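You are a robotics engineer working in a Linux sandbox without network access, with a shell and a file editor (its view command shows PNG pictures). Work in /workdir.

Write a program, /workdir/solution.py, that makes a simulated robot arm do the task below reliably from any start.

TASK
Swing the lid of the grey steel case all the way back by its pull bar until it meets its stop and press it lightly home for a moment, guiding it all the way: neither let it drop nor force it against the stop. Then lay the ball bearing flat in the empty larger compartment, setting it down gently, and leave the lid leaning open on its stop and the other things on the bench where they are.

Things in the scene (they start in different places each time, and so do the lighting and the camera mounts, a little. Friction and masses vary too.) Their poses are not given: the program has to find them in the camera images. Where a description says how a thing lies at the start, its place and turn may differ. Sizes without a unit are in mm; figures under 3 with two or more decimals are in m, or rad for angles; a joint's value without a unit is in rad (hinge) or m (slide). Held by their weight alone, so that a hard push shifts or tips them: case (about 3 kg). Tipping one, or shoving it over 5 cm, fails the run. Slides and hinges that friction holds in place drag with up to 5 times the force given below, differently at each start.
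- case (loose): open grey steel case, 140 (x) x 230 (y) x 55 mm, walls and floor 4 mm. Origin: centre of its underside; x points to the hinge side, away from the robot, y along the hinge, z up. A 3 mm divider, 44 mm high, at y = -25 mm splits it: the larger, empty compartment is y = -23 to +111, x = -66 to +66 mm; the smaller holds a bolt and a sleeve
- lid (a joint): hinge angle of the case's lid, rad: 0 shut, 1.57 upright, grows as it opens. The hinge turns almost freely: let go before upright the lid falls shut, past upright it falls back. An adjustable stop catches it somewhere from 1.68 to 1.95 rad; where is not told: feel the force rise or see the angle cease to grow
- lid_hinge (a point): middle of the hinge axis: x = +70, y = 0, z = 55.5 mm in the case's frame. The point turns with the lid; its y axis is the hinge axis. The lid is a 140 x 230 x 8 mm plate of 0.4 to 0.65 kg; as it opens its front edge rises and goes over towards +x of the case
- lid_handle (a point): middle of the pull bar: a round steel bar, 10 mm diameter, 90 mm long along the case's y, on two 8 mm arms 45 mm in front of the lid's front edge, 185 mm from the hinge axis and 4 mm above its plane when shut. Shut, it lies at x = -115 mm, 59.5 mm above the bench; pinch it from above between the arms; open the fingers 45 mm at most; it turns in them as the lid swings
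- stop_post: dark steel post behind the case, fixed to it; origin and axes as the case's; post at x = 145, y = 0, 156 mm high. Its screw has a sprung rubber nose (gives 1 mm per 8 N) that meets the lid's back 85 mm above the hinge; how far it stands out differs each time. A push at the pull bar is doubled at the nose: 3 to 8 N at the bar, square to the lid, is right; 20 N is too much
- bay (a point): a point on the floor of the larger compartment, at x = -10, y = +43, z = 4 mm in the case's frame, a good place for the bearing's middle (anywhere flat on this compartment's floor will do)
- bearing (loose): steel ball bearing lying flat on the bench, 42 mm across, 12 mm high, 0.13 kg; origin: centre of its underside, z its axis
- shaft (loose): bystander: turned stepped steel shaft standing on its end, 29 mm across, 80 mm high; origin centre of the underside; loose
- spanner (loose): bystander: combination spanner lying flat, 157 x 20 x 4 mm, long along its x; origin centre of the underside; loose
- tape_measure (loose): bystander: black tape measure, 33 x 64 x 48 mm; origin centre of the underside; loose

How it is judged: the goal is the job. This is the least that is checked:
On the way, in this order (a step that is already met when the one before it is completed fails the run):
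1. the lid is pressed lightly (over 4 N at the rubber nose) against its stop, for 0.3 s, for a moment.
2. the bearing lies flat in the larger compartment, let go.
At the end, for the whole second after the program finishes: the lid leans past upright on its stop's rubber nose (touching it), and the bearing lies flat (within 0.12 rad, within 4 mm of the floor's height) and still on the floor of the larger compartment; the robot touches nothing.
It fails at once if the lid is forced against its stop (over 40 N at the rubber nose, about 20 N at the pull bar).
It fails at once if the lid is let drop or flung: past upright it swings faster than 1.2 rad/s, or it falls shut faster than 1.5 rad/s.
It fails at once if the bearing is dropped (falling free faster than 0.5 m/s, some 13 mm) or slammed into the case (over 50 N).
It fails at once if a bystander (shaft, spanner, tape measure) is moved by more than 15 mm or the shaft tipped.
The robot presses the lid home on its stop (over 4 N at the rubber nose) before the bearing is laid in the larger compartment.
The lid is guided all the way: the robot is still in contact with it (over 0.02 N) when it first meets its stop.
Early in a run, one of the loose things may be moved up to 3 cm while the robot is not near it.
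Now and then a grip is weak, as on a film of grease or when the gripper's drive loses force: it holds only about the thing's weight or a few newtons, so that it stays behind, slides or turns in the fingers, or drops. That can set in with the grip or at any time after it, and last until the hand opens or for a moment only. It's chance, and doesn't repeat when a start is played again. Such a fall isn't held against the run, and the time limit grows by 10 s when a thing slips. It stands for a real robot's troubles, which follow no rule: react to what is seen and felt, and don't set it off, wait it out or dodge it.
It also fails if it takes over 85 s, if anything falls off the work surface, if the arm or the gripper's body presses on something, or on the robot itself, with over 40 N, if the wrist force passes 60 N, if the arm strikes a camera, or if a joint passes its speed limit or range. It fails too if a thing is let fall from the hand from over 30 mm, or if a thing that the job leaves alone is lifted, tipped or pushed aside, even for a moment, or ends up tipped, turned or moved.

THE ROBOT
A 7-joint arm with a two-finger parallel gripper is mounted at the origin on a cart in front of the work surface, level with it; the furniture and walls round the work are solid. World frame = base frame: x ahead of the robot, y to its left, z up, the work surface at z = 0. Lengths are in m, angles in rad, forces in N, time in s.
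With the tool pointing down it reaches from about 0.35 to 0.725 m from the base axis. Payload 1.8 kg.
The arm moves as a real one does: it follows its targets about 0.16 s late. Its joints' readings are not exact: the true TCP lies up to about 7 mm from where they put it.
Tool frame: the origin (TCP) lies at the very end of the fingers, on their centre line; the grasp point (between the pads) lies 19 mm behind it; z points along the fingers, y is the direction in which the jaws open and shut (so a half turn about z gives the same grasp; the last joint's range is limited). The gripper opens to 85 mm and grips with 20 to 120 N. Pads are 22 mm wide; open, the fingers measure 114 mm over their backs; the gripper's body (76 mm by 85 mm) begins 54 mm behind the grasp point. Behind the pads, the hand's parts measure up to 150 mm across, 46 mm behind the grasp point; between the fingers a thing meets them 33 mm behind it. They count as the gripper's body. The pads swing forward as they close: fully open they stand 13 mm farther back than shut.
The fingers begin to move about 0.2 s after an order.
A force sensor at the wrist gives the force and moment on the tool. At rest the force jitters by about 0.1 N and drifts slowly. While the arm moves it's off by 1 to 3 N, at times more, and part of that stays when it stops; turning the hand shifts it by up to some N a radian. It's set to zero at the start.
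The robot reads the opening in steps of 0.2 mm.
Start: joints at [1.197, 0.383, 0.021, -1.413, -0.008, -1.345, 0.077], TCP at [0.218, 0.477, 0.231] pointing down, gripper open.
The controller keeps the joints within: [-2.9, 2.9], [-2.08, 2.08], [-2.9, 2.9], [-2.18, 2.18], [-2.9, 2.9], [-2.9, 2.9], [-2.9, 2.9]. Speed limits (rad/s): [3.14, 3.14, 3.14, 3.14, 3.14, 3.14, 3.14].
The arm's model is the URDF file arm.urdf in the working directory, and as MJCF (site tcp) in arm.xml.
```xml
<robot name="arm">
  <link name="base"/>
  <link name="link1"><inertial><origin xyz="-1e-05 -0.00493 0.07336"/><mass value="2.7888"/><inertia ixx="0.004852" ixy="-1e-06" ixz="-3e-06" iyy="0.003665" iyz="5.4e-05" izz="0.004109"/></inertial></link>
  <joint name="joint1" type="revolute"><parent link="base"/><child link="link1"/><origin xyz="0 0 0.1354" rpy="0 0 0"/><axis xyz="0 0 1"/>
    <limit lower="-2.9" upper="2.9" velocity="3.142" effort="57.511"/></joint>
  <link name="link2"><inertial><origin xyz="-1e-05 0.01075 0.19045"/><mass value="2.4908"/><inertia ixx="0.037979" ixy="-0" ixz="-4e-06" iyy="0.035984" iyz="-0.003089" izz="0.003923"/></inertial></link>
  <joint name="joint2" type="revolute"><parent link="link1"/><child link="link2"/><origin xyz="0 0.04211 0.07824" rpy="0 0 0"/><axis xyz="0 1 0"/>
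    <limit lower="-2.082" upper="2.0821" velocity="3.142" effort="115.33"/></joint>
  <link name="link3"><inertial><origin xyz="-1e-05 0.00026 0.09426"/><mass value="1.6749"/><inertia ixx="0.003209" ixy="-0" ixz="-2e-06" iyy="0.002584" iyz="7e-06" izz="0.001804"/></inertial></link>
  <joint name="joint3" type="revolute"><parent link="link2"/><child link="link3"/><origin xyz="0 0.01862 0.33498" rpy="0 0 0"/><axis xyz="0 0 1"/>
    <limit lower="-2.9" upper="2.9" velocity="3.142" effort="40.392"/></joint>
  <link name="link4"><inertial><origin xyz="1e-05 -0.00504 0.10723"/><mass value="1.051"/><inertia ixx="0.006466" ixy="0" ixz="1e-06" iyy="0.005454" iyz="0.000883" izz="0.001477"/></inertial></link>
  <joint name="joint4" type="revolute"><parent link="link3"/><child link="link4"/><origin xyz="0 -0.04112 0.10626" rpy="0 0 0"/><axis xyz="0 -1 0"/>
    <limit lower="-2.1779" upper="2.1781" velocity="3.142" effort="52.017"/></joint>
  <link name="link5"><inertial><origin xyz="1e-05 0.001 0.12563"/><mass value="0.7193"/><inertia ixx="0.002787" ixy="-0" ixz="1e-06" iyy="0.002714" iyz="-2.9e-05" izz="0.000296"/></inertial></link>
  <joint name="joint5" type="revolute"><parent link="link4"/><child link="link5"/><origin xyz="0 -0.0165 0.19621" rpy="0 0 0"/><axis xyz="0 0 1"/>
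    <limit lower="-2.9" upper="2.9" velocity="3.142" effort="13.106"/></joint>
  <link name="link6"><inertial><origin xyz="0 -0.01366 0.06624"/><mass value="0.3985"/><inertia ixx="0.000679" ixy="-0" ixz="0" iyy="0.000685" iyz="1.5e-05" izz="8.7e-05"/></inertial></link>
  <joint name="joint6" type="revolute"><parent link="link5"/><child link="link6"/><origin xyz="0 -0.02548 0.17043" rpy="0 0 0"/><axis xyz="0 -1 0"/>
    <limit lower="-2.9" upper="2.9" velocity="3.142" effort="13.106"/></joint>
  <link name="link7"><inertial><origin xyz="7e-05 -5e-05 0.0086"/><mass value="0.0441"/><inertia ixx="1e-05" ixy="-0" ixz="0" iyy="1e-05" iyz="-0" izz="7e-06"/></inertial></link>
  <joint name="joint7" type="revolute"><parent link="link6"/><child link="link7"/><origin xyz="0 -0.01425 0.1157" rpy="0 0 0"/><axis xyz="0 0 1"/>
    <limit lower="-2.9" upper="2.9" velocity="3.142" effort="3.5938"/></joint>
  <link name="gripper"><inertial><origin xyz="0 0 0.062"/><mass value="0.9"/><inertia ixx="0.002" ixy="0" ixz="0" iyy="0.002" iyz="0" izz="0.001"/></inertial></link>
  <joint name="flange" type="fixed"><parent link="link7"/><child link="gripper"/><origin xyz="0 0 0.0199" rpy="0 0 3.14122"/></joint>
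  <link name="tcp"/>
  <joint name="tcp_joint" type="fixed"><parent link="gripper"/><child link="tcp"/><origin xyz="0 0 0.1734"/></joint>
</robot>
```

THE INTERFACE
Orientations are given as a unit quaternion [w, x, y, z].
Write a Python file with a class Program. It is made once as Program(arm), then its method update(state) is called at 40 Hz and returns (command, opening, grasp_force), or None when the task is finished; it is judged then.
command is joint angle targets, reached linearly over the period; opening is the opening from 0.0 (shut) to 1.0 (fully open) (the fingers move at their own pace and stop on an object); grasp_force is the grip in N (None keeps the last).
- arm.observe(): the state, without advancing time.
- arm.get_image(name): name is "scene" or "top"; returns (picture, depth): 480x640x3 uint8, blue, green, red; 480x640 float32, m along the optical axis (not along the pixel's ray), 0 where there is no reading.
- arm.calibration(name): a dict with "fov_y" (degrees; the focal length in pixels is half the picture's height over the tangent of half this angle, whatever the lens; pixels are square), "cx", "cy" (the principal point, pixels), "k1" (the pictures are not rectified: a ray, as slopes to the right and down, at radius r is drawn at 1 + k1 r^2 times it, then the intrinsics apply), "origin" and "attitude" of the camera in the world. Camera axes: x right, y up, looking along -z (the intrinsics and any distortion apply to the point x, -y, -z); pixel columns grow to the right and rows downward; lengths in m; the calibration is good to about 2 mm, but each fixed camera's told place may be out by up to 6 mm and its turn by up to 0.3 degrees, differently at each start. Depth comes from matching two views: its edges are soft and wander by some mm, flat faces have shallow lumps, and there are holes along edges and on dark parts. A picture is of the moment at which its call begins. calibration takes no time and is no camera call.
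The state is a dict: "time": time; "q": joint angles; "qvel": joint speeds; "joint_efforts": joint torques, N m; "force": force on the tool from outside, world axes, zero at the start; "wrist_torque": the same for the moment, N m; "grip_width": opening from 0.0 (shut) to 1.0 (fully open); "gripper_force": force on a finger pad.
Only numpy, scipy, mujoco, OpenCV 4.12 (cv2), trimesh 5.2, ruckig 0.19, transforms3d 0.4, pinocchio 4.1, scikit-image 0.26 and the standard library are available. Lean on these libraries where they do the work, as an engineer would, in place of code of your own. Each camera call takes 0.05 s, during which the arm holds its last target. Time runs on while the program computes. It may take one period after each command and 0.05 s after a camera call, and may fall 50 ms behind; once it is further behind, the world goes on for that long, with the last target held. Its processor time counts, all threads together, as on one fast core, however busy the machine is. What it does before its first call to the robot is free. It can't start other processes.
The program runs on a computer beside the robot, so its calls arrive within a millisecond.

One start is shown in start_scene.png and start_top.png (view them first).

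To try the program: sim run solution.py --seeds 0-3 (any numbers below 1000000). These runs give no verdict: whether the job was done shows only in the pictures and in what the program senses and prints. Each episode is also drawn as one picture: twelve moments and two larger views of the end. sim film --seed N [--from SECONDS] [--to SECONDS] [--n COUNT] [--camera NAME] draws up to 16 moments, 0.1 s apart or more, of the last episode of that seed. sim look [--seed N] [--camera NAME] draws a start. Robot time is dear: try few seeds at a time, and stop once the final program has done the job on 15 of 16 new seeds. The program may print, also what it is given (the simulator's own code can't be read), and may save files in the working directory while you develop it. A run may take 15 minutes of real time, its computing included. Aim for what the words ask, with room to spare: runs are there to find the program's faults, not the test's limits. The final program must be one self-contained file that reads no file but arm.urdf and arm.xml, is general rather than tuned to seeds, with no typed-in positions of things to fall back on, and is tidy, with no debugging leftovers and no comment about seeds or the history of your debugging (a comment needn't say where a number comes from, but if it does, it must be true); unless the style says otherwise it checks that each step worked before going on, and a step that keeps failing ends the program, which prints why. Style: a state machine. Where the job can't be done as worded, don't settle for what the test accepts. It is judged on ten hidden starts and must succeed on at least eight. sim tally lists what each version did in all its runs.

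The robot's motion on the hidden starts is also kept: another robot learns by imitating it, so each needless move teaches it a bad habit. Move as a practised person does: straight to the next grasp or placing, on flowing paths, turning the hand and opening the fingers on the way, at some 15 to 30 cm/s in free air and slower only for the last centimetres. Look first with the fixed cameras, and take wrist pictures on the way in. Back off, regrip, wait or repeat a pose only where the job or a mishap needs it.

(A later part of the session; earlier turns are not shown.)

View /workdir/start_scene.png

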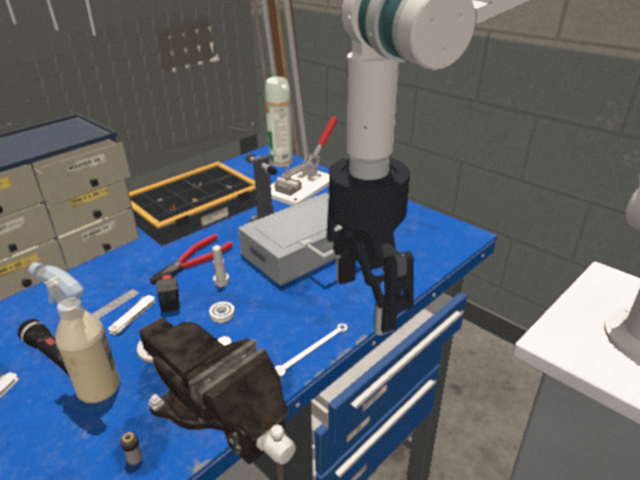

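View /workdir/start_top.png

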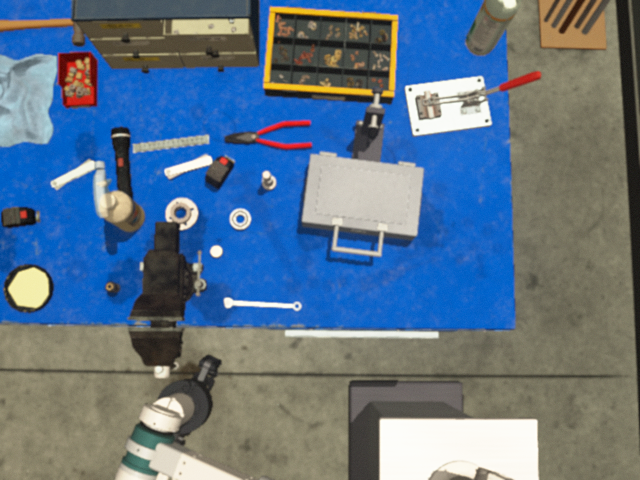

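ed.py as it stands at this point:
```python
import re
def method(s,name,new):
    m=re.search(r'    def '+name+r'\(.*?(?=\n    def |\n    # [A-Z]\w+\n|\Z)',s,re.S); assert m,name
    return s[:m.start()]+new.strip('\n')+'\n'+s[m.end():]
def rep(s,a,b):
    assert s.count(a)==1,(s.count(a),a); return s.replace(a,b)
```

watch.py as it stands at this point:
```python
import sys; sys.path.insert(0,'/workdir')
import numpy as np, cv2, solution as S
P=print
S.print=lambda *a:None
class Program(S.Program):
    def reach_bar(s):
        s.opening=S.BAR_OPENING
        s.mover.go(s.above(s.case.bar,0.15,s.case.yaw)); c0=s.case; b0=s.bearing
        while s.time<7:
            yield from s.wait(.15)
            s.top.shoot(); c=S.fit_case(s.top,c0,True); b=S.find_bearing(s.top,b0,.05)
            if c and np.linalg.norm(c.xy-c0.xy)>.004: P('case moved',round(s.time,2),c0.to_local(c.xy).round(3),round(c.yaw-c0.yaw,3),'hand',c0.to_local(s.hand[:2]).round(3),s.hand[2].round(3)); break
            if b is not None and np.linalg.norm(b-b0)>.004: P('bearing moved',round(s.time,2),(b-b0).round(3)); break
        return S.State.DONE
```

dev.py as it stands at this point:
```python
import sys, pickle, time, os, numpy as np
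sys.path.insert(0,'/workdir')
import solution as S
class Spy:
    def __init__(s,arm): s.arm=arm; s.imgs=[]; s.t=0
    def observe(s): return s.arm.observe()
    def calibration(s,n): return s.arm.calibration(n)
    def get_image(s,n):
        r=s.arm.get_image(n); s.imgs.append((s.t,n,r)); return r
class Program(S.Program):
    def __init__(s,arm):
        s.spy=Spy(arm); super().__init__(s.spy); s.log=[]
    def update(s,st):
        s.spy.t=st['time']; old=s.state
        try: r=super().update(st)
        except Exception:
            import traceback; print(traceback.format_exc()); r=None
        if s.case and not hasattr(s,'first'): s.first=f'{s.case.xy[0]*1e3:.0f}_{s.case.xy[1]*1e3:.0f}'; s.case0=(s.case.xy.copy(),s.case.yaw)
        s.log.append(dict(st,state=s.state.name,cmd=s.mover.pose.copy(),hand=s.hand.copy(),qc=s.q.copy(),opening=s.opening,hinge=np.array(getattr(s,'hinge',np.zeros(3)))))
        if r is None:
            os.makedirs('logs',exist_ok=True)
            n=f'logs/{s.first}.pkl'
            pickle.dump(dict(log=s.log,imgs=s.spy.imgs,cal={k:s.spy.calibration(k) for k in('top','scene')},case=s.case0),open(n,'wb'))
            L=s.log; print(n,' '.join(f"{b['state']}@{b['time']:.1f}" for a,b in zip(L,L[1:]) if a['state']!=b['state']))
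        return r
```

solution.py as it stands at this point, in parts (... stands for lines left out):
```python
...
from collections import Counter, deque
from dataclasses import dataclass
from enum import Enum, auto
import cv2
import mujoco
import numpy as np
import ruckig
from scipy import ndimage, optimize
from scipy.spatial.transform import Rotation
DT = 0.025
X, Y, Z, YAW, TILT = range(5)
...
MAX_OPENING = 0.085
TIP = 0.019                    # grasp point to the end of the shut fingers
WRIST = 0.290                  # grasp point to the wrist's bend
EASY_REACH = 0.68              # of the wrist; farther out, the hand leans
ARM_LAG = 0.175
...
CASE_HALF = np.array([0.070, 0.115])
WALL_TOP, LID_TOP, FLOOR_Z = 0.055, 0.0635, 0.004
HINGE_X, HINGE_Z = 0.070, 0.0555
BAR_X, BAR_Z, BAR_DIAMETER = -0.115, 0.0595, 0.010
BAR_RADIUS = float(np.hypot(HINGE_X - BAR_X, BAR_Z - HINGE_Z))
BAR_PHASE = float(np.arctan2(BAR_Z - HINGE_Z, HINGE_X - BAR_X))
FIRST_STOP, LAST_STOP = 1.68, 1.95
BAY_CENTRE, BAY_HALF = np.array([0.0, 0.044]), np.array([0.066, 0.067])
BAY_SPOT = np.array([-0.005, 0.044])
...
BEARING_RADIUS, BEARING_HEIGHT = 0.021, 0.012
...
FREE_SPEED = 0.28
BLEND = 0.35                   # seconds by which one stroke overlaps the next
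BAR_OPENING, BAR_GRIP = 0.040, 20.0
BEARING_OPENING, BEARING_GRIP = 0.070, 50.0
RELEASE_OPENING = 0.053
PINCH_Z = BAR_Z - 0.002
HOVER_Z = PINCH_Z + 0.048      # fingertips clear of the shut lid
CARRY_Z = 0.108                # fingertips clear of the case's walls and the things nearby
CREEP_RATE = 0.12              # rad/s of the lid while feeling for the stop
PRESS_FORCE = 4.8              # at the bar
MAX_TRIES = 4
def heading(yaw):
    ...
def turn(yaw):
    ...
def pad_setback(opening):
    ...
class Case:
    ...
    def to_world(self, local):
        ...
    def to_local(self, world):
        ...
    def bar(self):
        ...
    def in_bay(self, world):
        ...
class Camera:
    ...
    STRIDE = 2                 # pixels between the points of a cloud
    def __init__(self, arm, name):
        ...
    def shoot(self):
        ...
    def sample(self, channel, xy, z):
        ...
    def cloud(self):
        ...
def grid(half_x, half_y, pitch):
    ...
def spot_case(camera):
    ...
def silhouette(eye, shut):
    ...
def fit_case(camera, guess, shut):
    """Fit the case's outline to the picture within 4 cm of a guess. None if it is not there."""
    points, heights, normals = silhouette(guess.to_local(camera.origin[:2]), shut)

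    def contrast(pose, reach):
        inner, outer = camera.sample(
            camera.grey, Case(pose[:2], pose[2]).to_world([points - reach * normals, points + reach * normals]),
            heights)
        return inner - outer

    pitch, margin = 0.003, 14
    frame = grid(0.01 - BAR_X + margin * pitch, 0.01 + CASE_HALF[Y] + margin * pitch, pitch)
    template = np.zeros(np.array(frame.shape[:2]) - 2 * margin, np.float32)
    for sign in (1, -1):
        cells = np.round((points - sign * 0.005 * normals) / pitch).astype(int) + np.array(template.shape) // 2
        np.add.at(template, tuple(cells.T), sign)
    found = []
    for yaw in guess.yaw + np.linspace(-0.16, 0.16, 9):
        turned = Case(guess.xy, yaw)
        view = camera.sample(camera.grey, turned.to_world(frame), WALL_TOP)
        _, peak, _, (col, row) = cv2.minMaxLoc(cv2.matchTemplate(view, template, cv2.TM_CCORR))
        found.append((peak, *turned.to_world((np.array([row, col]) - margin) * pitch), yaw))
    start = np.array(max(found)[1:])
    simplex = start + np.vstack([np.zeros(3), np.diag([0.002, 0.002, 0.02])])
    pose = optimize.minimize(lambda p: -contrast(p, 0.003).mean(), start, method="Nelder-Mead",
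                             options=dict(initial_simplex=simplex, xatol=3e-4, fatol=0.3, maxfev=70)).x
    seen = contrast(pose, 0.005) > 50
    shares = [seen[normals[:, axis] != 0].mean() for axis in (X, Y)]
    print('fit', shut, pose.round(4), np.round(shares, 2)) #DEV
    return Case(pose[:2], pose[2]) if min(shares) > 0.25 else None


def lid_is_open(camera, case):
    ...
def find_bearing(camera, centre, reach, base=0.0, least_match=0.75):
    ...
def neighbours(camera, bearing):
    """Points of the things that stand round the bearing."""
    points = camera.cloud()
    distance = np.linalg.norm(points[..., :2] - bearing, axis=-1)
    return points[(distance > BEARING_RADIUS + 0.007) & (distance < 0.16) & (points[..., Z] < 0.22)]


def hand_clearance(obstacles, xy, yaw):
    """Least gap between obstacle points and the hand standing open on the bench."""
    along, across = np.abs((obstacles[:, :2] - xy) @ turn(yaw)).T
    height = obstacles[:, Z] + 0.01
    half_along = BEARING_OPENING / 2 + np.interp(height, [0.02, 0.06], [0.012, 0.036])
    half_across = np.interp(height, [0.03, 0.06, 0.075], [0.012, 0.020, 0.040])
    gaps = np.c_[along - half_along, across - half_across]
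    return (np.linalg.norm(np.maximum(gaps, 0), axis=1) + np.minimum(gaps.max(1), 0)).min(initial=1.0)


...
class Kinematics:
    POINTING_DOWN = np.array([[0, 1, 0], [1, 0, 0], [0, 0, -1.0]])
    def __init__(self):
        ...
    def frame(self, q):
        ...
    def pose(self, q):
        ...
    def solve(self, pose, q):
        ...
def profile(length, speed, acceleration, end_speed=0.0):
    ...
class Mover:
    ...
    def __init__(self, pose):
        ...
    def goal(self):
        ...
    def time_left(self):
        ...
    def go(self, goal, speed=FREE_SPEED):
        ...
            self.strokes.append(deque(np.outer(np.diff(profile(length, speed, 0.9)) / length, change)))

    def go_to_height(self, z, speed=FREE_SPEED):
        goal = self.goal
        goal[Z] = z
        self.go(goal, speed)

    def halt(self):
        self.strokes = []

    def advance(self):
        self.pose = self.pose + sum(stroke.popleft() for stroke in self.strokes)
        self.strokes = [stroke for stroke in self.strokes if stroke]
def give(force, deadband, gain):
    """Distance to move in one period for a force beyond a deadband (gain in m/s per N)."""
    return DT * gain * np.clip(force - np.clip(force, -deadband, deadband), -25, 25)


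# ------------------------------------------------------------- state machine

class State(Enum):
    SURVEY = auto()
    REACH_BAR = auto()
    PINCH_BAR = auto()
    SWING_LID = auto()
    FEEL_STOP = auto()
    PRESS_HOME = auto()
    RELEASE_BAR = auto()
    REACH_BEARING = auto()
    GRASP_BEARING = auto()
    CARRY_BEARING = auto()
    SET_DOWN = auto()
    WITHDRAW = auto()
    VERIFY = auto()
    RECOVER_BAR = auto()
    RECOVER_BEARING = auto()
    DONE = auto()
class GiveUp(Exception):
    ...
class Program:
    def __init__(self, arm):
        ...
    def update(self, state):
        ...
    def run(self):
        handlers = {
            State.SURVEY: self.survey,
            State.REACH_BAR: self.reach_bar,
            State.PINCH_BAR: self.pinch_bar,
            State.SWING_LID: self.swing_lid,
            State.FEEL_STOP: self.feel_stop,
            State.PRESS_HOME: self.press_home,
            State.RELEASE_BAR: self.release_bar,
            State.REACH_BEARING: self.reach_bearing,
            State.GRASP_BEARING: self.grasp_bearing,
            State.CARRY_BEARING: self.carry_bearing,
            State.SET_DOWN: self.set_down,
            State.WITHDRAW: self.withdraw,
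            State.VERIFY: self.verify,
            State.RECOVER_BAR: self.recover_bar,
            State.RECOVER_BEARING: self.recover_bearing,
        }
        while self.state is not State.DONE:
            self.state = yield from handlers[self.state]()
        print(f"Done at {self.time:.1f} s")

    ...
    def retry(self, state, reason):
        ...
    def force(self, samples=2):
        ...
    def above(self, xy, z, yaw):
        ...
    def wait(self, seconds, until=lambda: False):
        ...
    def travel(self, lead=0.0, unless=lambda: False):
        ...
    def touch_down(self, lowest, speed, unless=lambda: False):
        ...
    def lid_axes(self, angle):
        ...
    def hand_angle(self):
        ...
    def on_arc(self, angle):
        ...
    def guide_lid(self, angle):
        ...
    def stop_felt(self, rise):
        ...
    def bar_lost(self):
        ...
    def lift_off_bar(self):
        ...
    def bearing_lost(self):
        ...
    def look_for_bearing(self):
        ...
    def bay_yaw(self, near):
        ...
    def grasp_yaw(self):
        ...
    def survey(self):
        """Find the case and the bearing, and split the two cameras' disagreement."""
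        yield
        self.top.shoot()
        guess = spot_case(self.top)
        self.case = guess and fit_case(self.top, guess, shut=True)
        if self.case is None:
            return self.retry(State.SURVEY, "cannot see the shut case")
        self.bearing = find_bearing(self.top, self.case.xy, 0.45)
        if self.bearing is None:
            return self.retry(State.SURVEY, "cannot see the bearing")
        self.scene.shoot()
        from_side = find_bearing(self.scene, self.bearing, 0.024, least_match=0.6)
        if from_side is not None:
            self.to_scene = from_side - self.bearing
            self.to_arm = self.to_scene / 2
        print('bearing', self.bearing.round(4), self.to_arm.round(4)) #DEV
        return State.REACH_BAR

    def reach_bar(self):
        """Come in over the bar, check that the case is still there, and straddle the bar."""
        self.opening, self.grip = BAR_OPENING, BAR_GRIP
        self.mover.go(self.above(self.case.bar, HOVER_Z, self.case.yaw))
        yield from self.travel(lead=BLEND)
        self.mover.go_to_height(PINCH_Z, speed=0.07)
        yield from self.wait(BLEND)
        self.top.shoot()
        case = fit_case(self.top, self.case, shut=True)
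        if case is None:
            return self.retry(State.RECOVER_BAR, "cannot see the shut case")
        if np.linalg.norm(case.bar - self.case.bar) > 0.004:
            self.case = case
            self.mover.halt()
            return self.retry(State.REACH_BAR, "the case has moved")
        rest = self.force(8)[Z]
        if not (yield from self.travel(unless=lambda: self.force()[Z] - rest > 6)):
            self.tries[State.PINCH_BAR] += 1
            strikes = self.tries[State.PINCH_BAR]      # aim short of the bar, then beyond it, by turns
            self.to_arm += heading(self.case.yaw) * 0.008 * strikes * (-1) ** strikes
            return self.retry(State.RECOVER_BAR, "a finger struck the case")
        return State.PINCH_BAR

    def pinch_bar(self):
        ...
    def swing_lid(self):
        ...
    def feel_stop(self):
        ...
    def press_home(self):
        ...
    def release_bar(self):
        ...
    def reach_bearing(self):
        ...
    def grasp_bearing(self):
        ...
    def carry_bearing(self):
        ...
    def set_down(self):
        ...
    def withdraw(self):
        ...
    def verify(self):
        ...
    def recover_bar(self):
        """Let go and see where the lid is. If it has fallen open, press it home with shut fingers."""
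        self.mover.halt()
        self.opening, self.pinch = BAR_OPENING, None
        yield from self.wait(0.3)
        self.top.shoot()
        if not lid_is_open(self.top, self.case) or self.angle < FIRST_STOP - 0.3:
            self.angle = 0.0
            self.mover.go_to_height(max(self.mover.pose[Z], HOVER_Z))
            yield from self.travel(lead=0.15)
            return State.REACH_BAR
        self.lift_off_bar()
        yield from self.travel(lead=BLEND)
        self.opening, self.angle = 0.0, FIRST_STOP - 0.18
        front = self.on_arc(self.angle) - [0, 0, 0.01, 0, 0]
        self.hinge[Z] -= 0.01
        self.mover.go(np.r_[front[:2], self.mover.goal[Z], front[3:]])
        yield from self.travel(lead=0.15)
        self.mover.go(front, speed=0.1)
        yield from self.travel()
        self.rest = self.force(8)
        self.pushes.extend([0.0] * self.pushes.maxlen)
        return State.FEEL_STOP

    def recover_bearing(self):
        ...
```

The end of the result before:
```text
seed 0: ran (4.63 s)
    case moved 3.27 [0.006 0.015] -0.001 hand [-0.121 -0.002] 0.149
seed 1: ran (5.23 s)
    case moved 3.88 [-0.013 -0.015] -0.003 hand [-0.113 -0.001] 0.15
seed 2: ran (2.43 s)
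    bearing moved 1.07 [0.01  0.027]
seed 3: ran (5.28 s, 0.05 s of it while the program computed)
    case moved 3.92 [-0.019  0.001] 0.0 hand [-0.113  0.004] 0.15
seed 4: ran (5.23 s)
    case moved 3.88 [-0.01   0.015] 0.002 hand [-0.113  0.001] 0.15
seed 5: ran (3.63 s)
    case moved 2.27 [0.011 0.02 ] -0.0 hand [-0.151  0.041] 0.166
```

```bash
cd /workdir; sed -i 's/s.wait(.15)/s.wait(.05)/' watch.py; sed 's/s.opening=S.BAR_OPENING/yield from s.wait(1.0); s.opening=S.BAR_OPENING/; s/0.15,s.case.yaw))/0.15,s.case.yaw),.2)/' watch.py > watch2.py;  sim run watch2.py --seeds 0-2 | grep -E "seed .*(ran|stop)|moved|Error"; sed -i 's/        while s.time<7/        yield from s.travel()\n        while s.time<7/' watch.py; sim run watch.py --seeds 6-19 | grep -E "seed .*(ran|stop)|moved|Error"
```

```text
seed 0: ran (5.82 s)
    case moved 4.47 [0.005 0.015] -0.001 hand [-0.199  0.076] 0.179
seed 1: ran (6.42 s)
    case moved 5.08 [-0.014 -0.015] 0.001 hand [-0.132  0.079] 0.172
seed 2: ran (3.73 s)
    bearing moved 2.38 [0.01  0.027]
seed 6: ran (5.28 s, 0.05 s of it while the program computed)
    case moved 3.92 [-0.017 -0.011] -0.002 hand [-0.112  0.002] 0.15
seed 7: ran (3.95 s, 0.05 s of it while the program computed)
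    bearing moved 2.6 [0.023 0.008]
seed 8: ran (3.4 s)
    case moved 2.05 [0.017 0.002] 0.001 hand [-0.113  0.001] 0.153
seed 9: ran (8.4 s, 0.05 s of it while the program computed)
seed 10: ran (4.6 s)
    bearing moved 3.25 [-0.014  0.01 ]
seed 11: ran (3.73 s)
    case moved 2.38 [ 0.009 -0.019] -0.002 hand [-0.119  0.002] 0.152
seed 12: ran (3.35 s)
    case moved 2.0 [0.019 0.012] -0.001 hand [-0.116 -0.002] 0.151
seed 13: ran (4.38 s)
    bearing moved 3.02 [ 0.015 -0.02 ]
seed 14: ran (3.78 s)
    case moved 2.42 [ 0.008 -0.001] -0.003 hand [-0.116  0.   ] 0.15
seed 15: ran (3.13 s)
    case moved 1.77 [-0.005 -0.026] -0.0 hand [-0.118 -0.003] 0.153
seed 16: ran (4.23 s)
    case moved 2.88 [-0.002  0.03 ] -0.001 hand [-0.116  0.006] 0.15
seed 17: ran (4.48 s)
    bearing moved 3.12 [0.015 0.016]
seed 18: ran (3.28 s)
    bearing moved 1.93 [ 0.016 -0.001]
seed 19: ran (3.0 s)
    bearing moved 1.65 [-0.029  0.001]
```

```bash
cd /workdir; python - <<'E'
from ed import *
s=open('solution.py').read()
s=rep(s,"    REACH_BAR = auto()\n","    APPROACH_CASE = auto()\n    REACH_BAR = auto()\n")
s=rep(s,"            State.REACH_BAR: self","            State.APPROACH_CASE: self.approach_case,\n            State.REACH_BAR: self")
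s=rep(s,"#DEV\n        return State.REACH_BAR\n","#DEV\n        return State.APPROACH_CASE\n")
s=rep(s,"CARRY_Z = ","STAND_OFF_Z = (0.160, 0.128)   # the hand sinks between these while it watches the bench\nSETTLING_TIME = 5.0            # after setting off; until then a thing may still be moved\nCARRY_Z = ")
s=rep(s,"if min(shares) > 0.25 else","if min(shares) > 0.15 and max(shares) > 0.45 else")
s=method(s,'reach_bar','''
    def approach_case(self):
        """Come in over the bar, watching the bench.

        One thing may be moved early on. If that were the case with its lid in hand, the bar would be
        wrenched from the pads, so the hand stands off until the move is seen or the time for it is past.
        """
        settled = self.time + SETTLING_TIME
        high, low = STAND_OFF_Z
        self.opening = BAR_OPENING
        self.mover.go(self.above(self.case.bar, high, self.case.yaw), speed=0.22)
        yield from self.travel(lead=BLEND)
        self.mover.go_to_height(low, speed=(high - low) / max(settled - self.time, 1.0))
        arrival = self.time + BLEND
        while True:
            self.top.shoot()
            case = fit_case(self.top, self.case, shut=True)
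            bearing = find_bearing(self.top, self.bearing, 0.04)
            if case and np.linalg.norm(case.xy - self.case.xy) > 0.005:
                print('case moved', self.time, (case.xy - self.case.xy).round(3)) #DEV
                self.case = case
                break
            if bearing is not None and np.linalg.norm(bearing - self.bearing) > 0.005:
                print('bearing moved', self.time, (bearing - self.bearing).round(3)) #DEV
                self.bearing = bearing
                break
            if self.time > settled:
                if case is None:
                    return self.retry(State.RECOVER_BAR, "cannot see the shut case")
                break
            yield from self.wait(0.15)
        self.mover.drop_last()
        return State.REACH_BAR

    def reach_bar(self):
        """Straddle the bar from above."""
        self.opening, self.grip = BAR_OPENING, BAR_GRIP
        self.mover.go(self.above(self.case.bar, HOVER_Z, self.case.yaw))
        yield from self.travel(lead=0.3)
        self.mover.go_to_height(PINCH_Z, speed=0.07)
        yield from self.wait(0.3)
        rest = self.force(8)[Z]
        if not (yield from self.travel(unless=lambda: self.force()[Z] - rest > 6)):
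            self.tries[State.PINCH_BAR] += 1
            strikes = self.tries[State.PINCH_BAR]      # aim short of the bar, then beyond it, by turns
            self.to_arm += heading(self.case.yaw) * 0.008 * strikes * (-1) ** strikes
            return self.retry(State.RECOVER_BAR, "a finger struck the case")
        return State.PINCH_BAR
''')
s=rep(s,"        arrival = self.time + BLEND\n","")
s=rep(s,"    def halt(self):","    def drop_last(self):\n        del self.strokes[-1:]\n\n    def halt(self):")
s=rep(s,"""            self.angle = 0.0
            self.mover.go_to_height(max(self.mover.pose[Z], HOVER_Z))
            yield from self.travel(lead=0.15)
            return State.REACH_BAR
""","""            case = fit_case(self.top, self.case, shut=True)
            self.angle = 0.0
            self.mover.go_to_height(max(self.mover.pose[Z], HOVER_Z))
            yield from self.travel(lead=0.15)
            if case is None:
                return self.retry(State.RECOVER_BAR, "cannot see the shut case")
            self.case = case
            return State.REACH_BAR
""")
open('solution.py','w').write(s)
E
cat > dev.py <<'E'
import sys, pickle, time, os, numpy as np
sys.path.insert(0,'/workdir')
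import solution as S
fits=[]; rings=[]
def pr(*a):
    if a[0]=='fit': fits.append(a[3])
    elif a[0]=='ring': rings.append(f'{a[1][0]}{a[2]:.2f}')
    else: print(*a)
S.print=pr
class Spy:
    def __init__(s,arm): s.arm=arm; s.imgs=[]; s.t=0
    def observe(s): return s.arm.observe()
    def calibration(s,n): return s.arm.calibration(n)
    def get_image(s,n):
        r=s.arm.get_image(n); s.imgs.append((s.t,n,r)); return r
class Program(S.Program):
    def __init__(s,arm):
        s.spy=Spy(arm); super().__init__(s.spy); s.log=[]; s.dumped=False
    def inject(s,r): return r
    def update(s,st):
        s.spy.t=st['time']
        try: r=super().update(st)
        except Exception:
            import traceback; print(traceback.format_exc()); r=None
        if r is not None: r=s.inject(r)
        if s.case and not hasattr(s,'first'): s.first=f'{s.case.xy[0]*1e3:.0f}_{s.case.xy[1]*1e3:.0f}'; s.case0=(s.case.xy.copy(),s.case.yaw)
        s.log.append(dict(st,state=s.state.name,cmd=s.mover.pose.copy(),hand=s.hand.copy(),qc=s.q.copy(),opening=s.opening,hinge=np.zeros(3) if s.hinge is None else s.hinge.copy(),push=s.pushes[-1]-s.free_push if s.pushes else 0))
        if r is None or (np.linalg.norm(st['force'])>35 and not s.dumped):
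            s.dumped=True; n=f'logs/{s.first}.pkl'; L=s.log
            pickle.dump(dict(log=L,imgs=s.spy.imgs,cal={k:s.spy.calibration(k) for k in('top','scene')},case=s.case0),open(n,'wb'))
            print(n,' '.join(f"{b['state'][:9]}@{b['time']:.1f}" for a,b in zip(L,L[1:]) if a['state']!=b['state']))
            p=[l['push'] for l in L if l['state']=='PRESS_HOME']
            if p: print(f'press max {max(p):.1f} median {np.median(p):.1f}',end=' ')
            pk={}
            for l in L: pk[l['state'][:9]]=max(pk.get(l['state'][:9],0),round(float(np.linalg.norm(l['force']))))
            print('F',{k:v for k,v in pk.items() if v>6},'minfit',np.min(fits,0),'rings',rings[:2],rings[-3:])
        return r
E
sim run dev.py --seeds 0-3 | grep -v drawn; python plot.py logs/519_142.pkl
```

View /workdir/pics/m.png

```text
seed 0: ran (21.82 s)
  peaks (forces smoothed over 0.04 s; joint_speed as a share of its limit): {'wrist_N': 9.4, 'joint_speed': 0.22}
  printed:
    bearing [0.5383 0.309 ] [-0.0057 -0.0001]
    case moved 3.225 [0.01  0.013]
    centred 0.0042 0.0093
    stop 1.894 1.1 lean 0.0
    yaw 45.0 0.0259
    bench 0.0044
    floor -0.002
    placed [-0.0003 -0.0004]
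    Done at 20.5 s
    logs/514_107.pkl APPROACH_@0.0 REACH_BAR@3.2 PINCH_BAR@4.6 SWING_LID@5.2 FEEL_STOP@8.0 PRESS_HOM@10.6 RELEASE_B@11.2 REACH_BEA@12.3 GRASP_BEA@15.0 CARRY_BEA@15.6 SET_DOWN@16.8 WITHDRAW@18.8 VERIFY@20.4 DONE@20.5
    press max 6.6 median 6.1 F {'SWING_LID': 12, 'PRESS_HOM': 9, 'RELEASE_B': 9, 'GRASP_BEA': 12, 'CARRY_BEA': 8, 'SET_DOWN': 7} minfit [0.4  0.73] rings ['t0.92', 's0.80'] ['t0.92', 't0.93', 't0.78']
seed 1: ran (21.4 s)
  peaks (forces smoothed over 0.04 s; joint_speed as a share of its limit): {'wrist_N': 8.21, 'joint_speed': 0.42}
  printed:
    bearing [0.518  0.3631] [ 0.0008 -0.0008]
    case moved 3.75 [-0.009 -0.018]
    centred 0.0029 0.0093
    stop 1.791 0.5 lean 0.0
    yaw -45.0 0.0396
    bench 0.0047
    floor -0.0026
    placed [-0.0042  0.0089]
    Done at 20.1 s
    logs/520_142.pkl APPROACH_@0.0 REACH_BAR@3.8 PINCH_BAR@5.1 SWING_LID@5.8 FEEL_STOP@8.3 PRESS_HOM@10.1 RELEASE_B@10.7 REACH_BEA@11.7 GRASP_BEA@14.3 CARRY_BEA@14.8 SET_DOWN@16.3 WITHDRAW@18.4 VERIFY@20.0 DONE@20.1
    press max 7.1 median 6.5 F {'PINCH_BAR': 10, 'SWING_LID': 8, 'PRESS_HOM': 7, 'GRASP_BEA': 7} minfit [0.31 0.88] rings ['t0.92', 's0.80'] ['t0.93', 't0.93', 't0.86']
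seed 2: ran (21.52 s)
  peaks (forces smoothed over 0.04 s; joint_speed as a share of its limit): {'wrist_N': 10.51, 'joint_speed': 0.36}
  printed:
    bearing [0.5412 0.4197] [-0.0075  0.0047]
    bearing moved 2.15 [0.01  0.027]
    centred 0.0046 0.0093
    stop 1.85 0.12 lean 0.0
    yaw -60.0 0.0279
    bench 0.005
    floor -0.0028
    placed [-0.0049  0.0076]
    Done at 20.2 s
    logs/526_74.pkl APPROACH_@0.0 REACH_BAR@2.1 PINCH_BAR@3.5 SWING_LID@4.2 FEEL_STOP@6.8 PRESS_HOM@9.1 RELEASE_B@9.7 REACH_BEA@10.6 GRASP_BEA@13.9 CARRY_BEA@14.4 SET_DOWN@16.4 WITHDRAW@18.5 VERIFY@20.1 DONE@20.2
    press max 8.2 median 7.7 F {'PINCH_BAR': 8, 'SWING_LID': 11, 'PRESS_HOM': 9, 'RELEASE_B': 8, 'GRASP_BEA': 10, 'CARRY_BEA': 11} minfit [0.57 0.7 ] rings ['t0.92', 's0.78'] ['t0.92', 't0.93', 't0.72']
seed 3: ran (20.85 s)
  peaks (forces smoothed over 0.04 s; joint_speed as a share of its limit): {'wrist_N': 8.61, 'joint_speed': 0.44}
  printed:
    bearing [0.5629 0.3535] [0.0009 0.0036]
    case moved 3.9 [-0.02  0.  ]
    centred 0.0012 0.0093
    stop 1.754 0.87 lean 0.14
    yaw -45.0 0.0248
    bench 0.0048
    floor -0.0023
    placed [-0.0001  0.0033]
    Done at 19.5 s
    logs/575_160.pkl APPROACH_@0.0 REACH_BAR@3.9 PINCH_BAR@5.2 SWING_LID@5.9 FEEL_STOP@8.4 PRESS_HOM@9.8 RELEASE_B@10.4 REACH_BEA@11.4 GRASP_BEA@14.0 CARRY_BEA@14.5 SET_DOWN@15.7 WITHDRAW@17.8 VERIFY@19.5 DONE@19.5
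    press max 6.1 median 5.3 F {'SWING_LID': 9, 'PRESS_HOM': 8, 'RELEASE_B': 7, 'GRASP_BEA': 8} minfit [0.15 0.73] rings ['t0.92', 's0.84'] ['t0.92', 't0.93', 't0.86']
4 run
Traceback (most recent call last):
  File "/workdir/plot.py", line 16, in <module>
    d=pickle.load(open(sys.argv[1],'rb')); L=d['log']
                  ~~~~^^^^^^^^^^^^^^^^^^
FileNotFoundError: [Errno 2] No such file or directory: 'logs/519_142.pkl'
```

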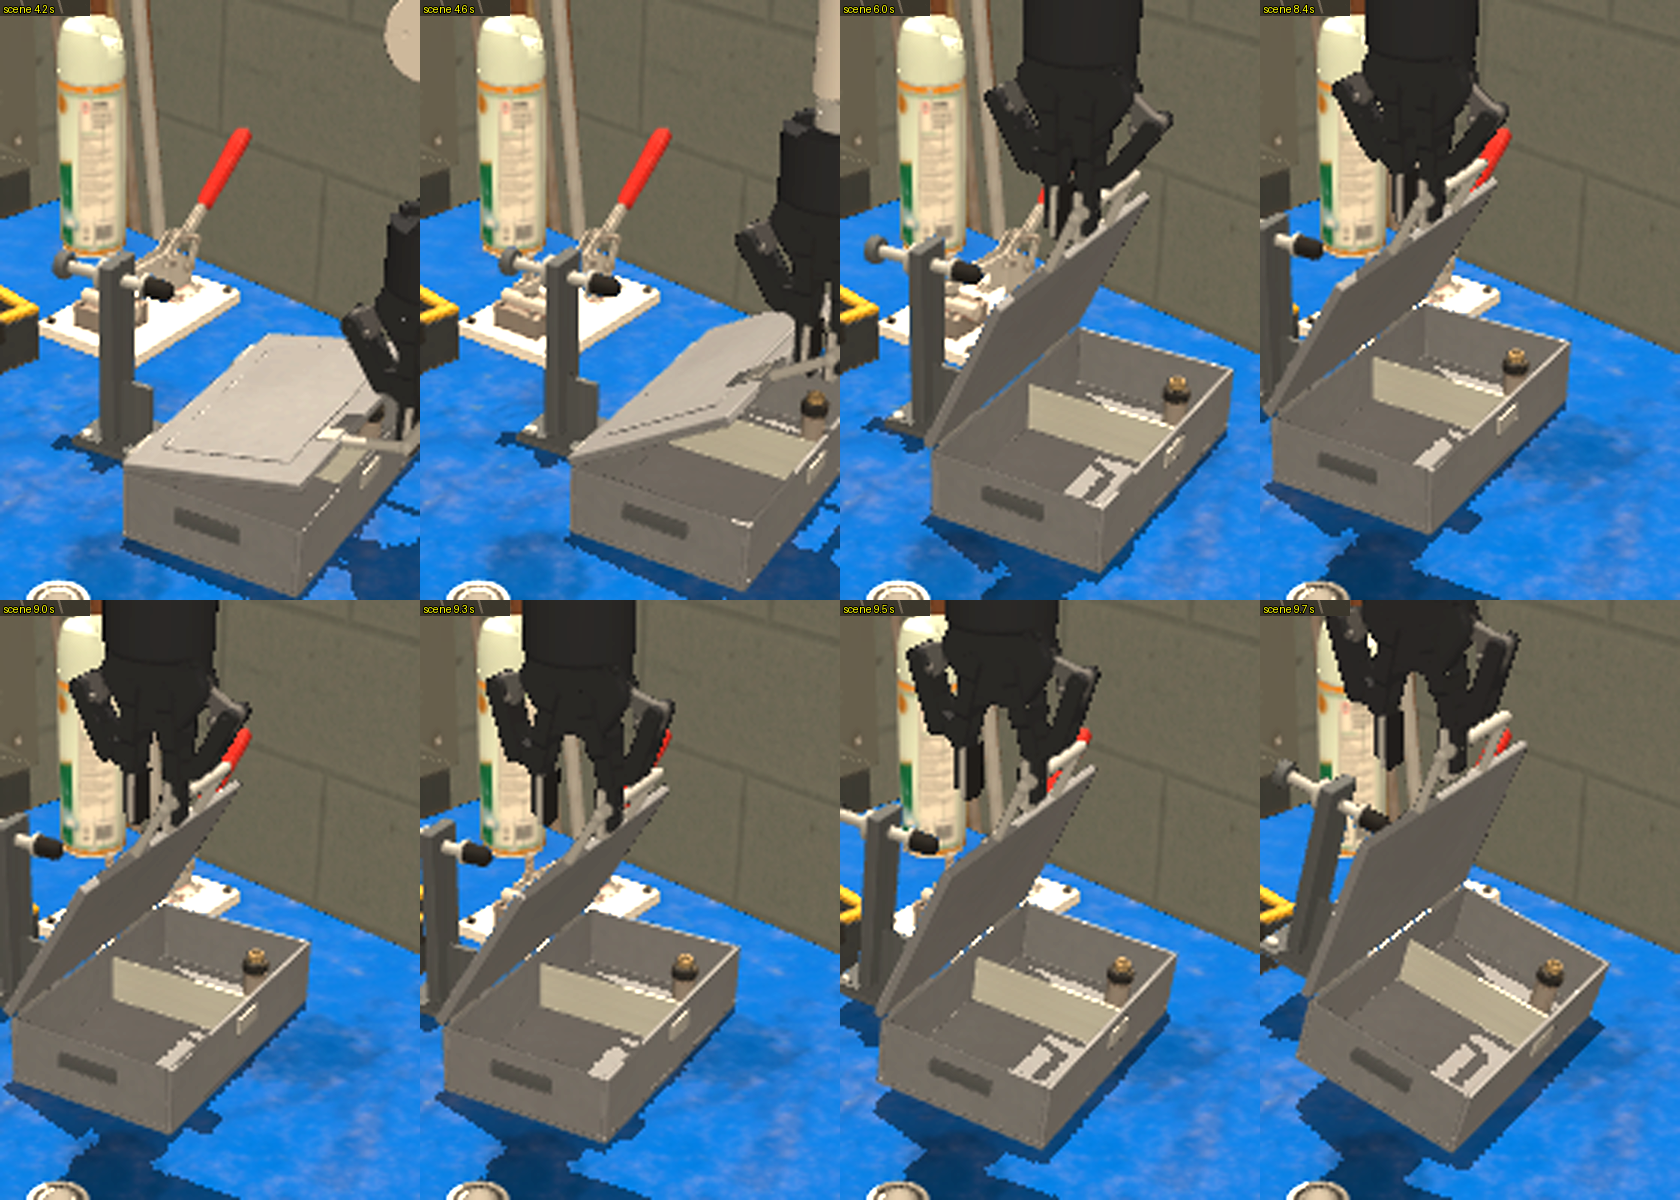

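```bash
cd /workdir; python - <<'E'
from ed import *
s=open('solution.py').read()
s=rep(s,"def hand_clearance(",'''def wrist_offset(camera, position, axis):
    """How far the round wrist appears to one side of the tool's supposed axis.

    Returns that side's direction and the distance, or None if the wrist is not in view.
    """
    points = camera.cloud() - position
    behind = -points @ axis
    side = np.cross(axis, position - camera.origin)
    side /= np.linalg.norm(side)
    near = np.linalg.norm(points + behind[..., None] * axis, axis=-1) < 0.06
    middles = []
    for start in np.arange(0.15, 0.22, 0.01):
        across = points[near & (behind > start) & (behind < start + 0.01)] @ side
        if len(across) > 15:
            middles.append(np.percentile(across, [3, 97]).mean())
    print('mid', np.round(middles, 4)) #DEV
    return (side[:2], np.median(middles)) if len(middles) >= 4 else None


def hand_clearance(''')
open('solution.py','w').write(s)
E
cat > t3.py <<'E'
import pickle,glob,numpy as np,cv2
import solution as S
K=S.Kinematics(); T=[]
for f in sorted(glob.glob('logs/*')):
    d=pickle.load(open(f,'rb'))
    class A:
        def calibration(s,n): return d['cal'][n]
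        def get_image(s,n): return cur
    c=S.Camera(A(),'scene')
    for t,n,cur in d['imgs']:
        if n=='scene':
            c.shoot(); q=min(d['log'],key=lambda l:abs(l['time']-t))['q']; p,R=K.frame(q); print(f,t,S.wrist_offset(c,p,R[:,2]))
            T.append(np.vstack([cur[0][:300,230:500],cv2.applyColorMap(np.clip(cur[1]*200,0,255).astype('u1'),cv2.COLORMAP_TURBO)[:300,230:500]]))
cv2.imwrite('pics/m.png',np.hstack(T[:6]))
E
python - <<'E'
s=open('/workdir/dev.py').read()
open('/workdir/dev2.py','w').write(s+'''
    def release_bar(s):
        yield
        s.scene.shoot()
        return (yield from super().release_bar())
    def grasp_bearing(s):
        r=yield from super().grasp_bearing()
        yield
        s.scene.shoot(); print('to_arm',s.to_arm,'to_scene',s.to_scene)
        return r
''')
E
rm logs/*; sim run dev2.py --seeds 0-2 | grep -E "seed|to_arm|placed|yaw"; python t3.py
```

View /workdir/pics/m.png

```text
seed 0: ran (22.0 s)
    yaw -30.0 0.0258
    to_arm [-0.00168266 -0.00131058] to_scene [-0.01149666 -0.0001649 ]
    placed [-0.0008  0.0032]
seed 1: ran (21.25 s)
    yaw -45.0 0.043
    to_arm [ 3.60357171e-03 -8.93292271e-05] to_scene [ 0.0016905  -0.00168084]
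    placed [-0.0033  0.0086]
seed 2: ran (21.67 s)
    yaw -60.0 0.0284
    to_arm [-0.00307284  0.00364013] to_scene [-0.01498659  0.00947913]
    placed [-0.0032  0.0071]
seed 0 drawn, picture: /workdir/pics/film_55_0.png
seed 1 drawn, picture: /workdir/pics/film_55_1.png
seed 2 drawn, picture: /workdir/pics/film_55_2.png
mid [0.0056 0.0063 0.0048 0.0047 0.0044 0.0068 0.0069 0.0062]
logs/514_107.pkl 0.025 (array([-0.75733864, -0.65300321]), np.float64(0.005883218827840799))
mid [0.0082 0.0059 0.0046 0.0038 0.0042]
logs/514_107.pkl 11.275 (array([-0.71271513, -0.70144161]), np.float64(0.004596142069185238))
mid [0.0095 0.008  0.0069 0.0037 0.0044 0.0049 0.0062 0.0052]
logs/514_107.pkl 15.65 (array([-0.64101939, -0.76751032]), np.float64(0.00570437278755929))
mid [-0.0002 -0.0009  0.0002  0.0008 -0.0009  0.0002 -0.0011 -0.0023]
logs/520_142.pkl 0.025 (array([-0.79080101, -0.61205004]), np.float64(-0.0005721388152478248))
mid [-0.0041 -0.0027 -0.0044 -0.0046 -0.0013 -0.003  -0.0017]
logs/520_142.pkl 10.725 (array([-0.70525538, -0.70893735]), np.float64(-0.002977083625095896))
mid [ 0.0014  0.      0.0001 -0.0026 -0.0022 -0.0013  0.      0.0014]
logs/520_142.pkl 14.925 (array([-0.63165833, -0.77523256]), np.float64(4.0185460358763136e-05))
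mid [ 0.0021  0.0002 -0.0001  0.0005  0.0009  0.0003  0.002   0.0012]
logs/526_74.pkl 0.025 (array([-0.75192202, -0.65923351]), np.float64(0.0006840595998814144))
mid [-0.0011 -0.0007 -0.0022 -0.0019 -0.0016]
logs/526_74.pkl 9.675 (array([-0.72781773, -0.68576174]), np.float64(-0.001642028473149408))
mid [-0.0095 -0.0056 -0.0073 -0.003  -0.0037 -0.004  -0.0046 -0.0011]
logs/526_74.pkl 14.525 (array([-0.50625827, -0.86238127]), np.float64(-0.004298837653427557))
```

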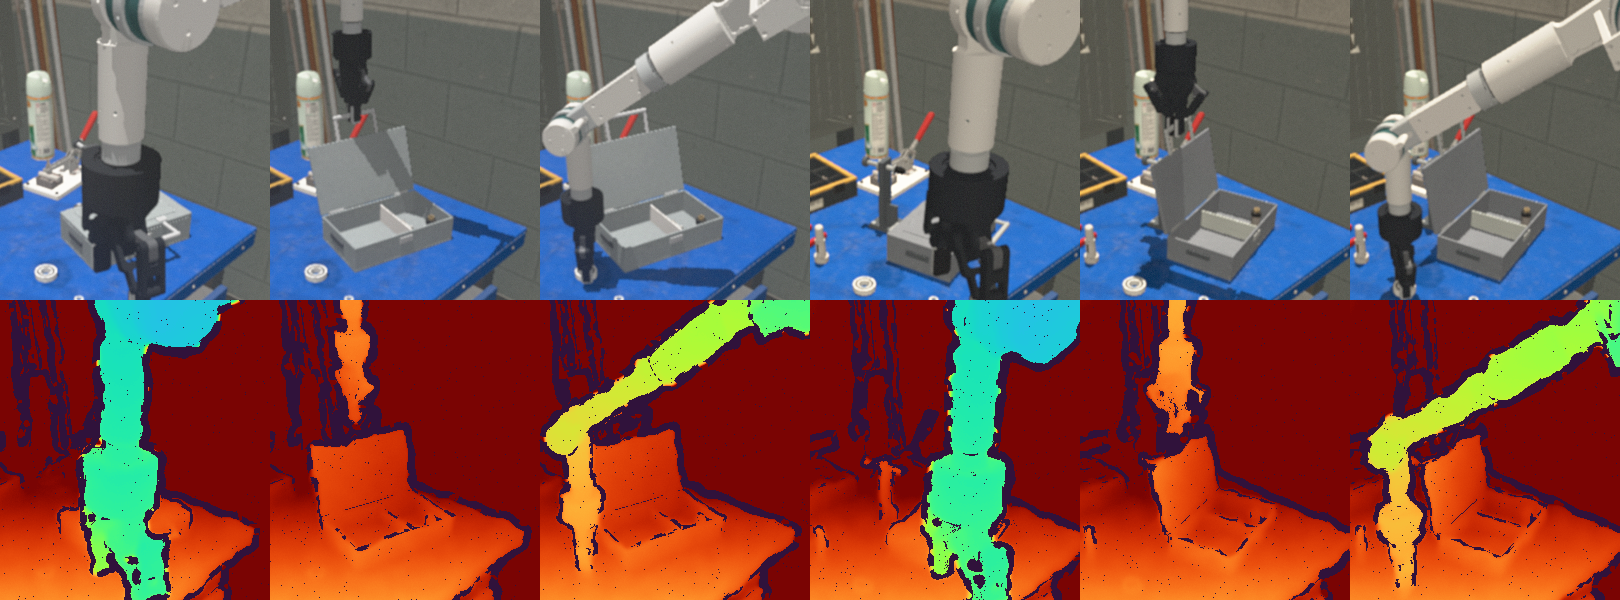

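```bash
cd /workdir; python plot.py logs/526_74.pkl
```

View /workdir/pics/m.png

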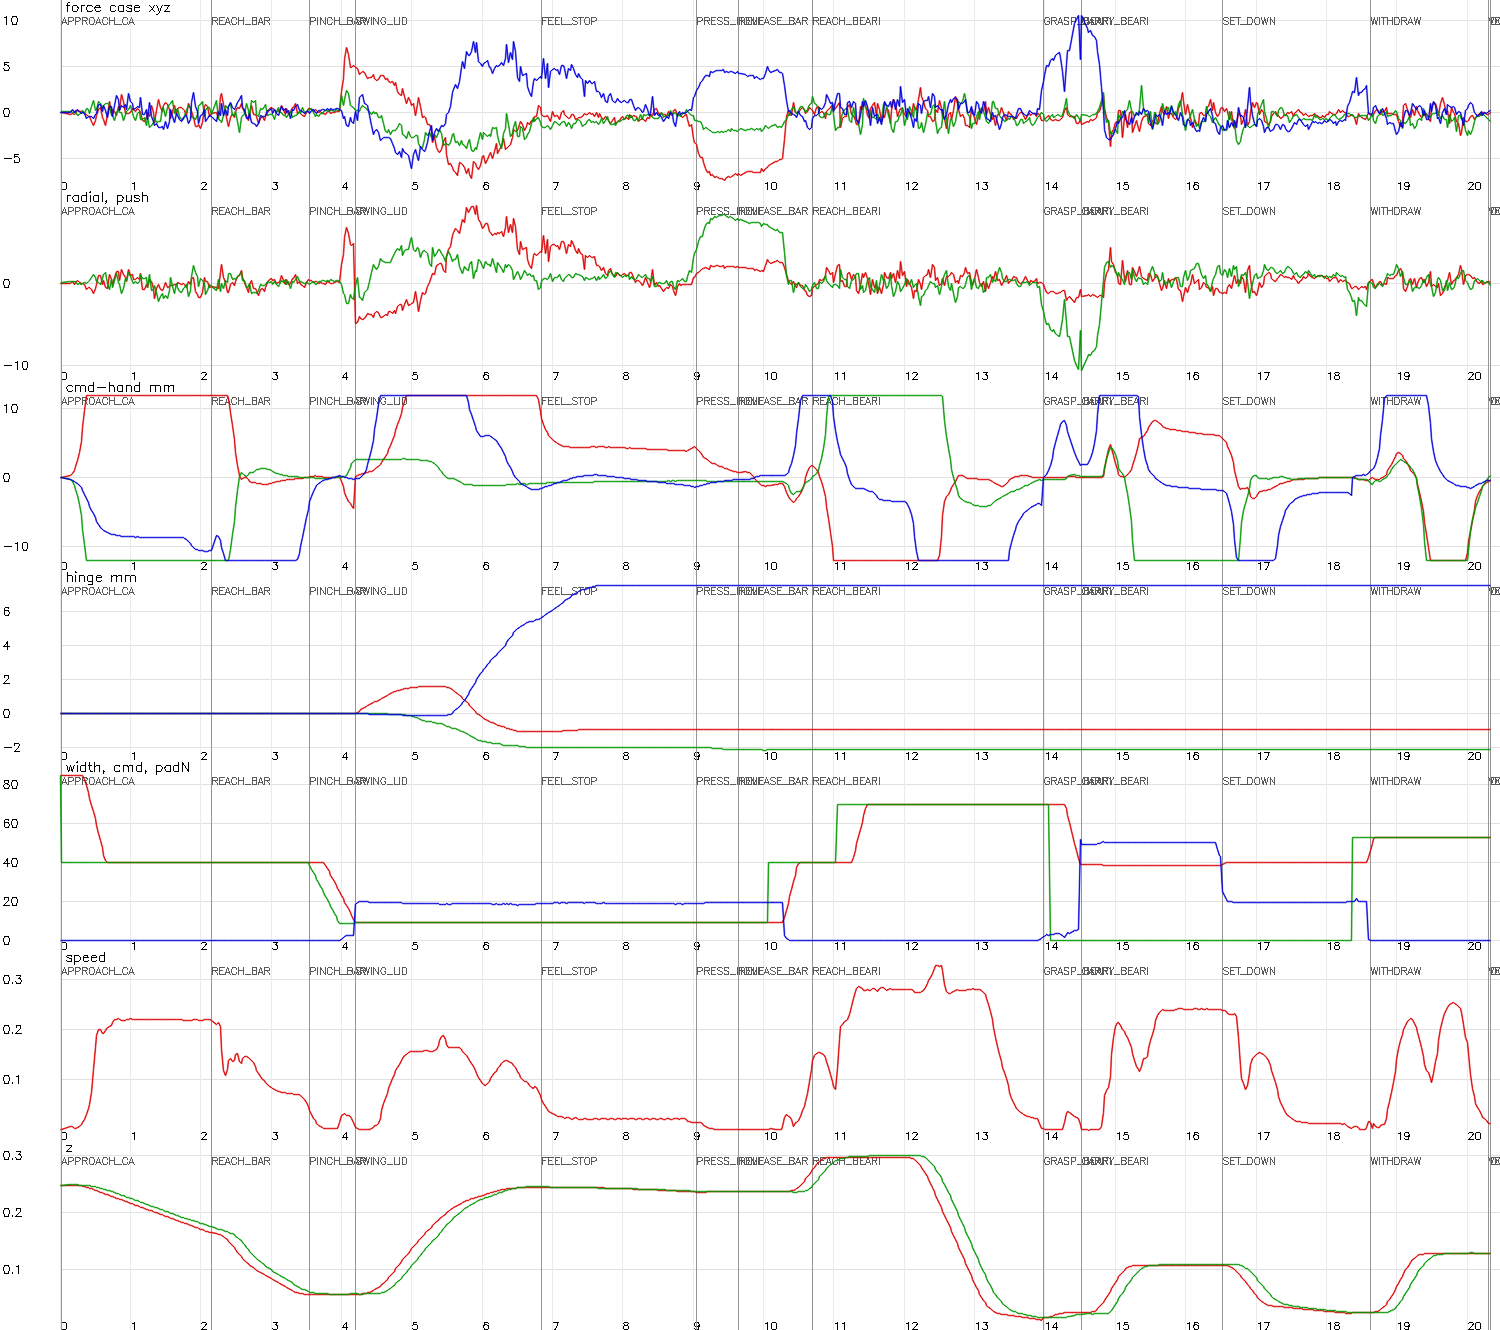

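```bash
cd /workdir; python - <<'E'
import pickle,glob,numpy as np,cv2
import solution as S
K=S.Kinematics();T=[]
for f in sorted(glob.glob('logs/*')):
    d=pickle.load(open(f,'rb'))
    t,n,(img,_)=[i for i in d['imgs'] if i[1]=='scene'][2]
    class A:
        def calibration(s,n): return d['cal'][n]
    c=S.Camera(A(),'scene'); l=min(d['log'],key=lambda l:abs(l['time']-t)); p=(l['hand'][:3]-c.origin)@c.axes; u,v=(p[:2]/p[2]*c.focal+c.centre).astype(int)
    T.append(cv2.convertScaleAbs(cv2.resize(img[v-45:v+35,u-35:u+35],None,fx=7,fy=7,interpolation=cv2.INTER_CUBIC),alpha=1.3,beta=20))
    print(f,[(round(l['time'],2),round(l['grip_width']*85,1),round(l['gripper_force'])) for l in d['log'] if l['state'] in('CARRY_BEARING','SET_DOWN')][::8])
cv2.imwrite('pics/m.png',np.hstack(T))
E
```

View /workdir/pics/m.png

```text
logs/514_107.pkl [(15.65, 38.4, 50), (15.9, 38.2, 49), (16.1, 38.2, 49), (16.3, 38.2, 49), (16.5, 38.2, 49), (16.7, 38.2, 49), (16.9, 38.2, 49), (17.1, 38.2, 49), (17.3, 38.2, 49), (17.5, 38.2, 49), (17.7, 38.2, 49), (17.9, 38.2, 49), (18.1, 38.2, 49), (18.3, 38.2, 49), (18.5, 38.2, 49), (18.7, 38.2, 52), (18.9, 38.2, 53)]
logs/520_142.pkl [(14.93, 39.3, 52), (15.18, 39.3, 50), (15.38, 39.1, 56), (15.57, 39.0, 53), (15.78, 39.0, 53), (15.97, 39.0, 53), (16.18, 39.0, 53), (16.38, 39.0, 53), (16.57, 39.0, 53), (16.77, 39.0, 53), (16.98, 39.0, 53), (17.18, 39.0, 53), (17.38, 39.0, 53), (17.57, 39.0, 53), (17.77, 39.0, 53), (17.98, 39.0, 54), (18.18, 39.0, 54)]
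logs/526_74.pkl [(14.53, 38.8, 49), (14.78, 38.8, 50), (14.97, 38.6, 50), (15.18, 38.6, 50), (15.38, 38.6, 50), (15.57, 38.6, 50), (15.78, 38.6, 50), (15.97, 38.6, 50), (16.18, 38.6, 50), (16.38, 38.6, 50), (16.57, 39.7, 21), (16.77, 39.9, 19), (16.98, 39.9, 19), (17.18, 39.9, 19), (17.38, 39.9, 19), (17.57, 39.9, 19), (17.77, 39.9, 19), (17.98, 39.9, 19), (18.18, 39.9, 19), (18.38, 39.9, 20), (18.57, 40.1, 20)]
```

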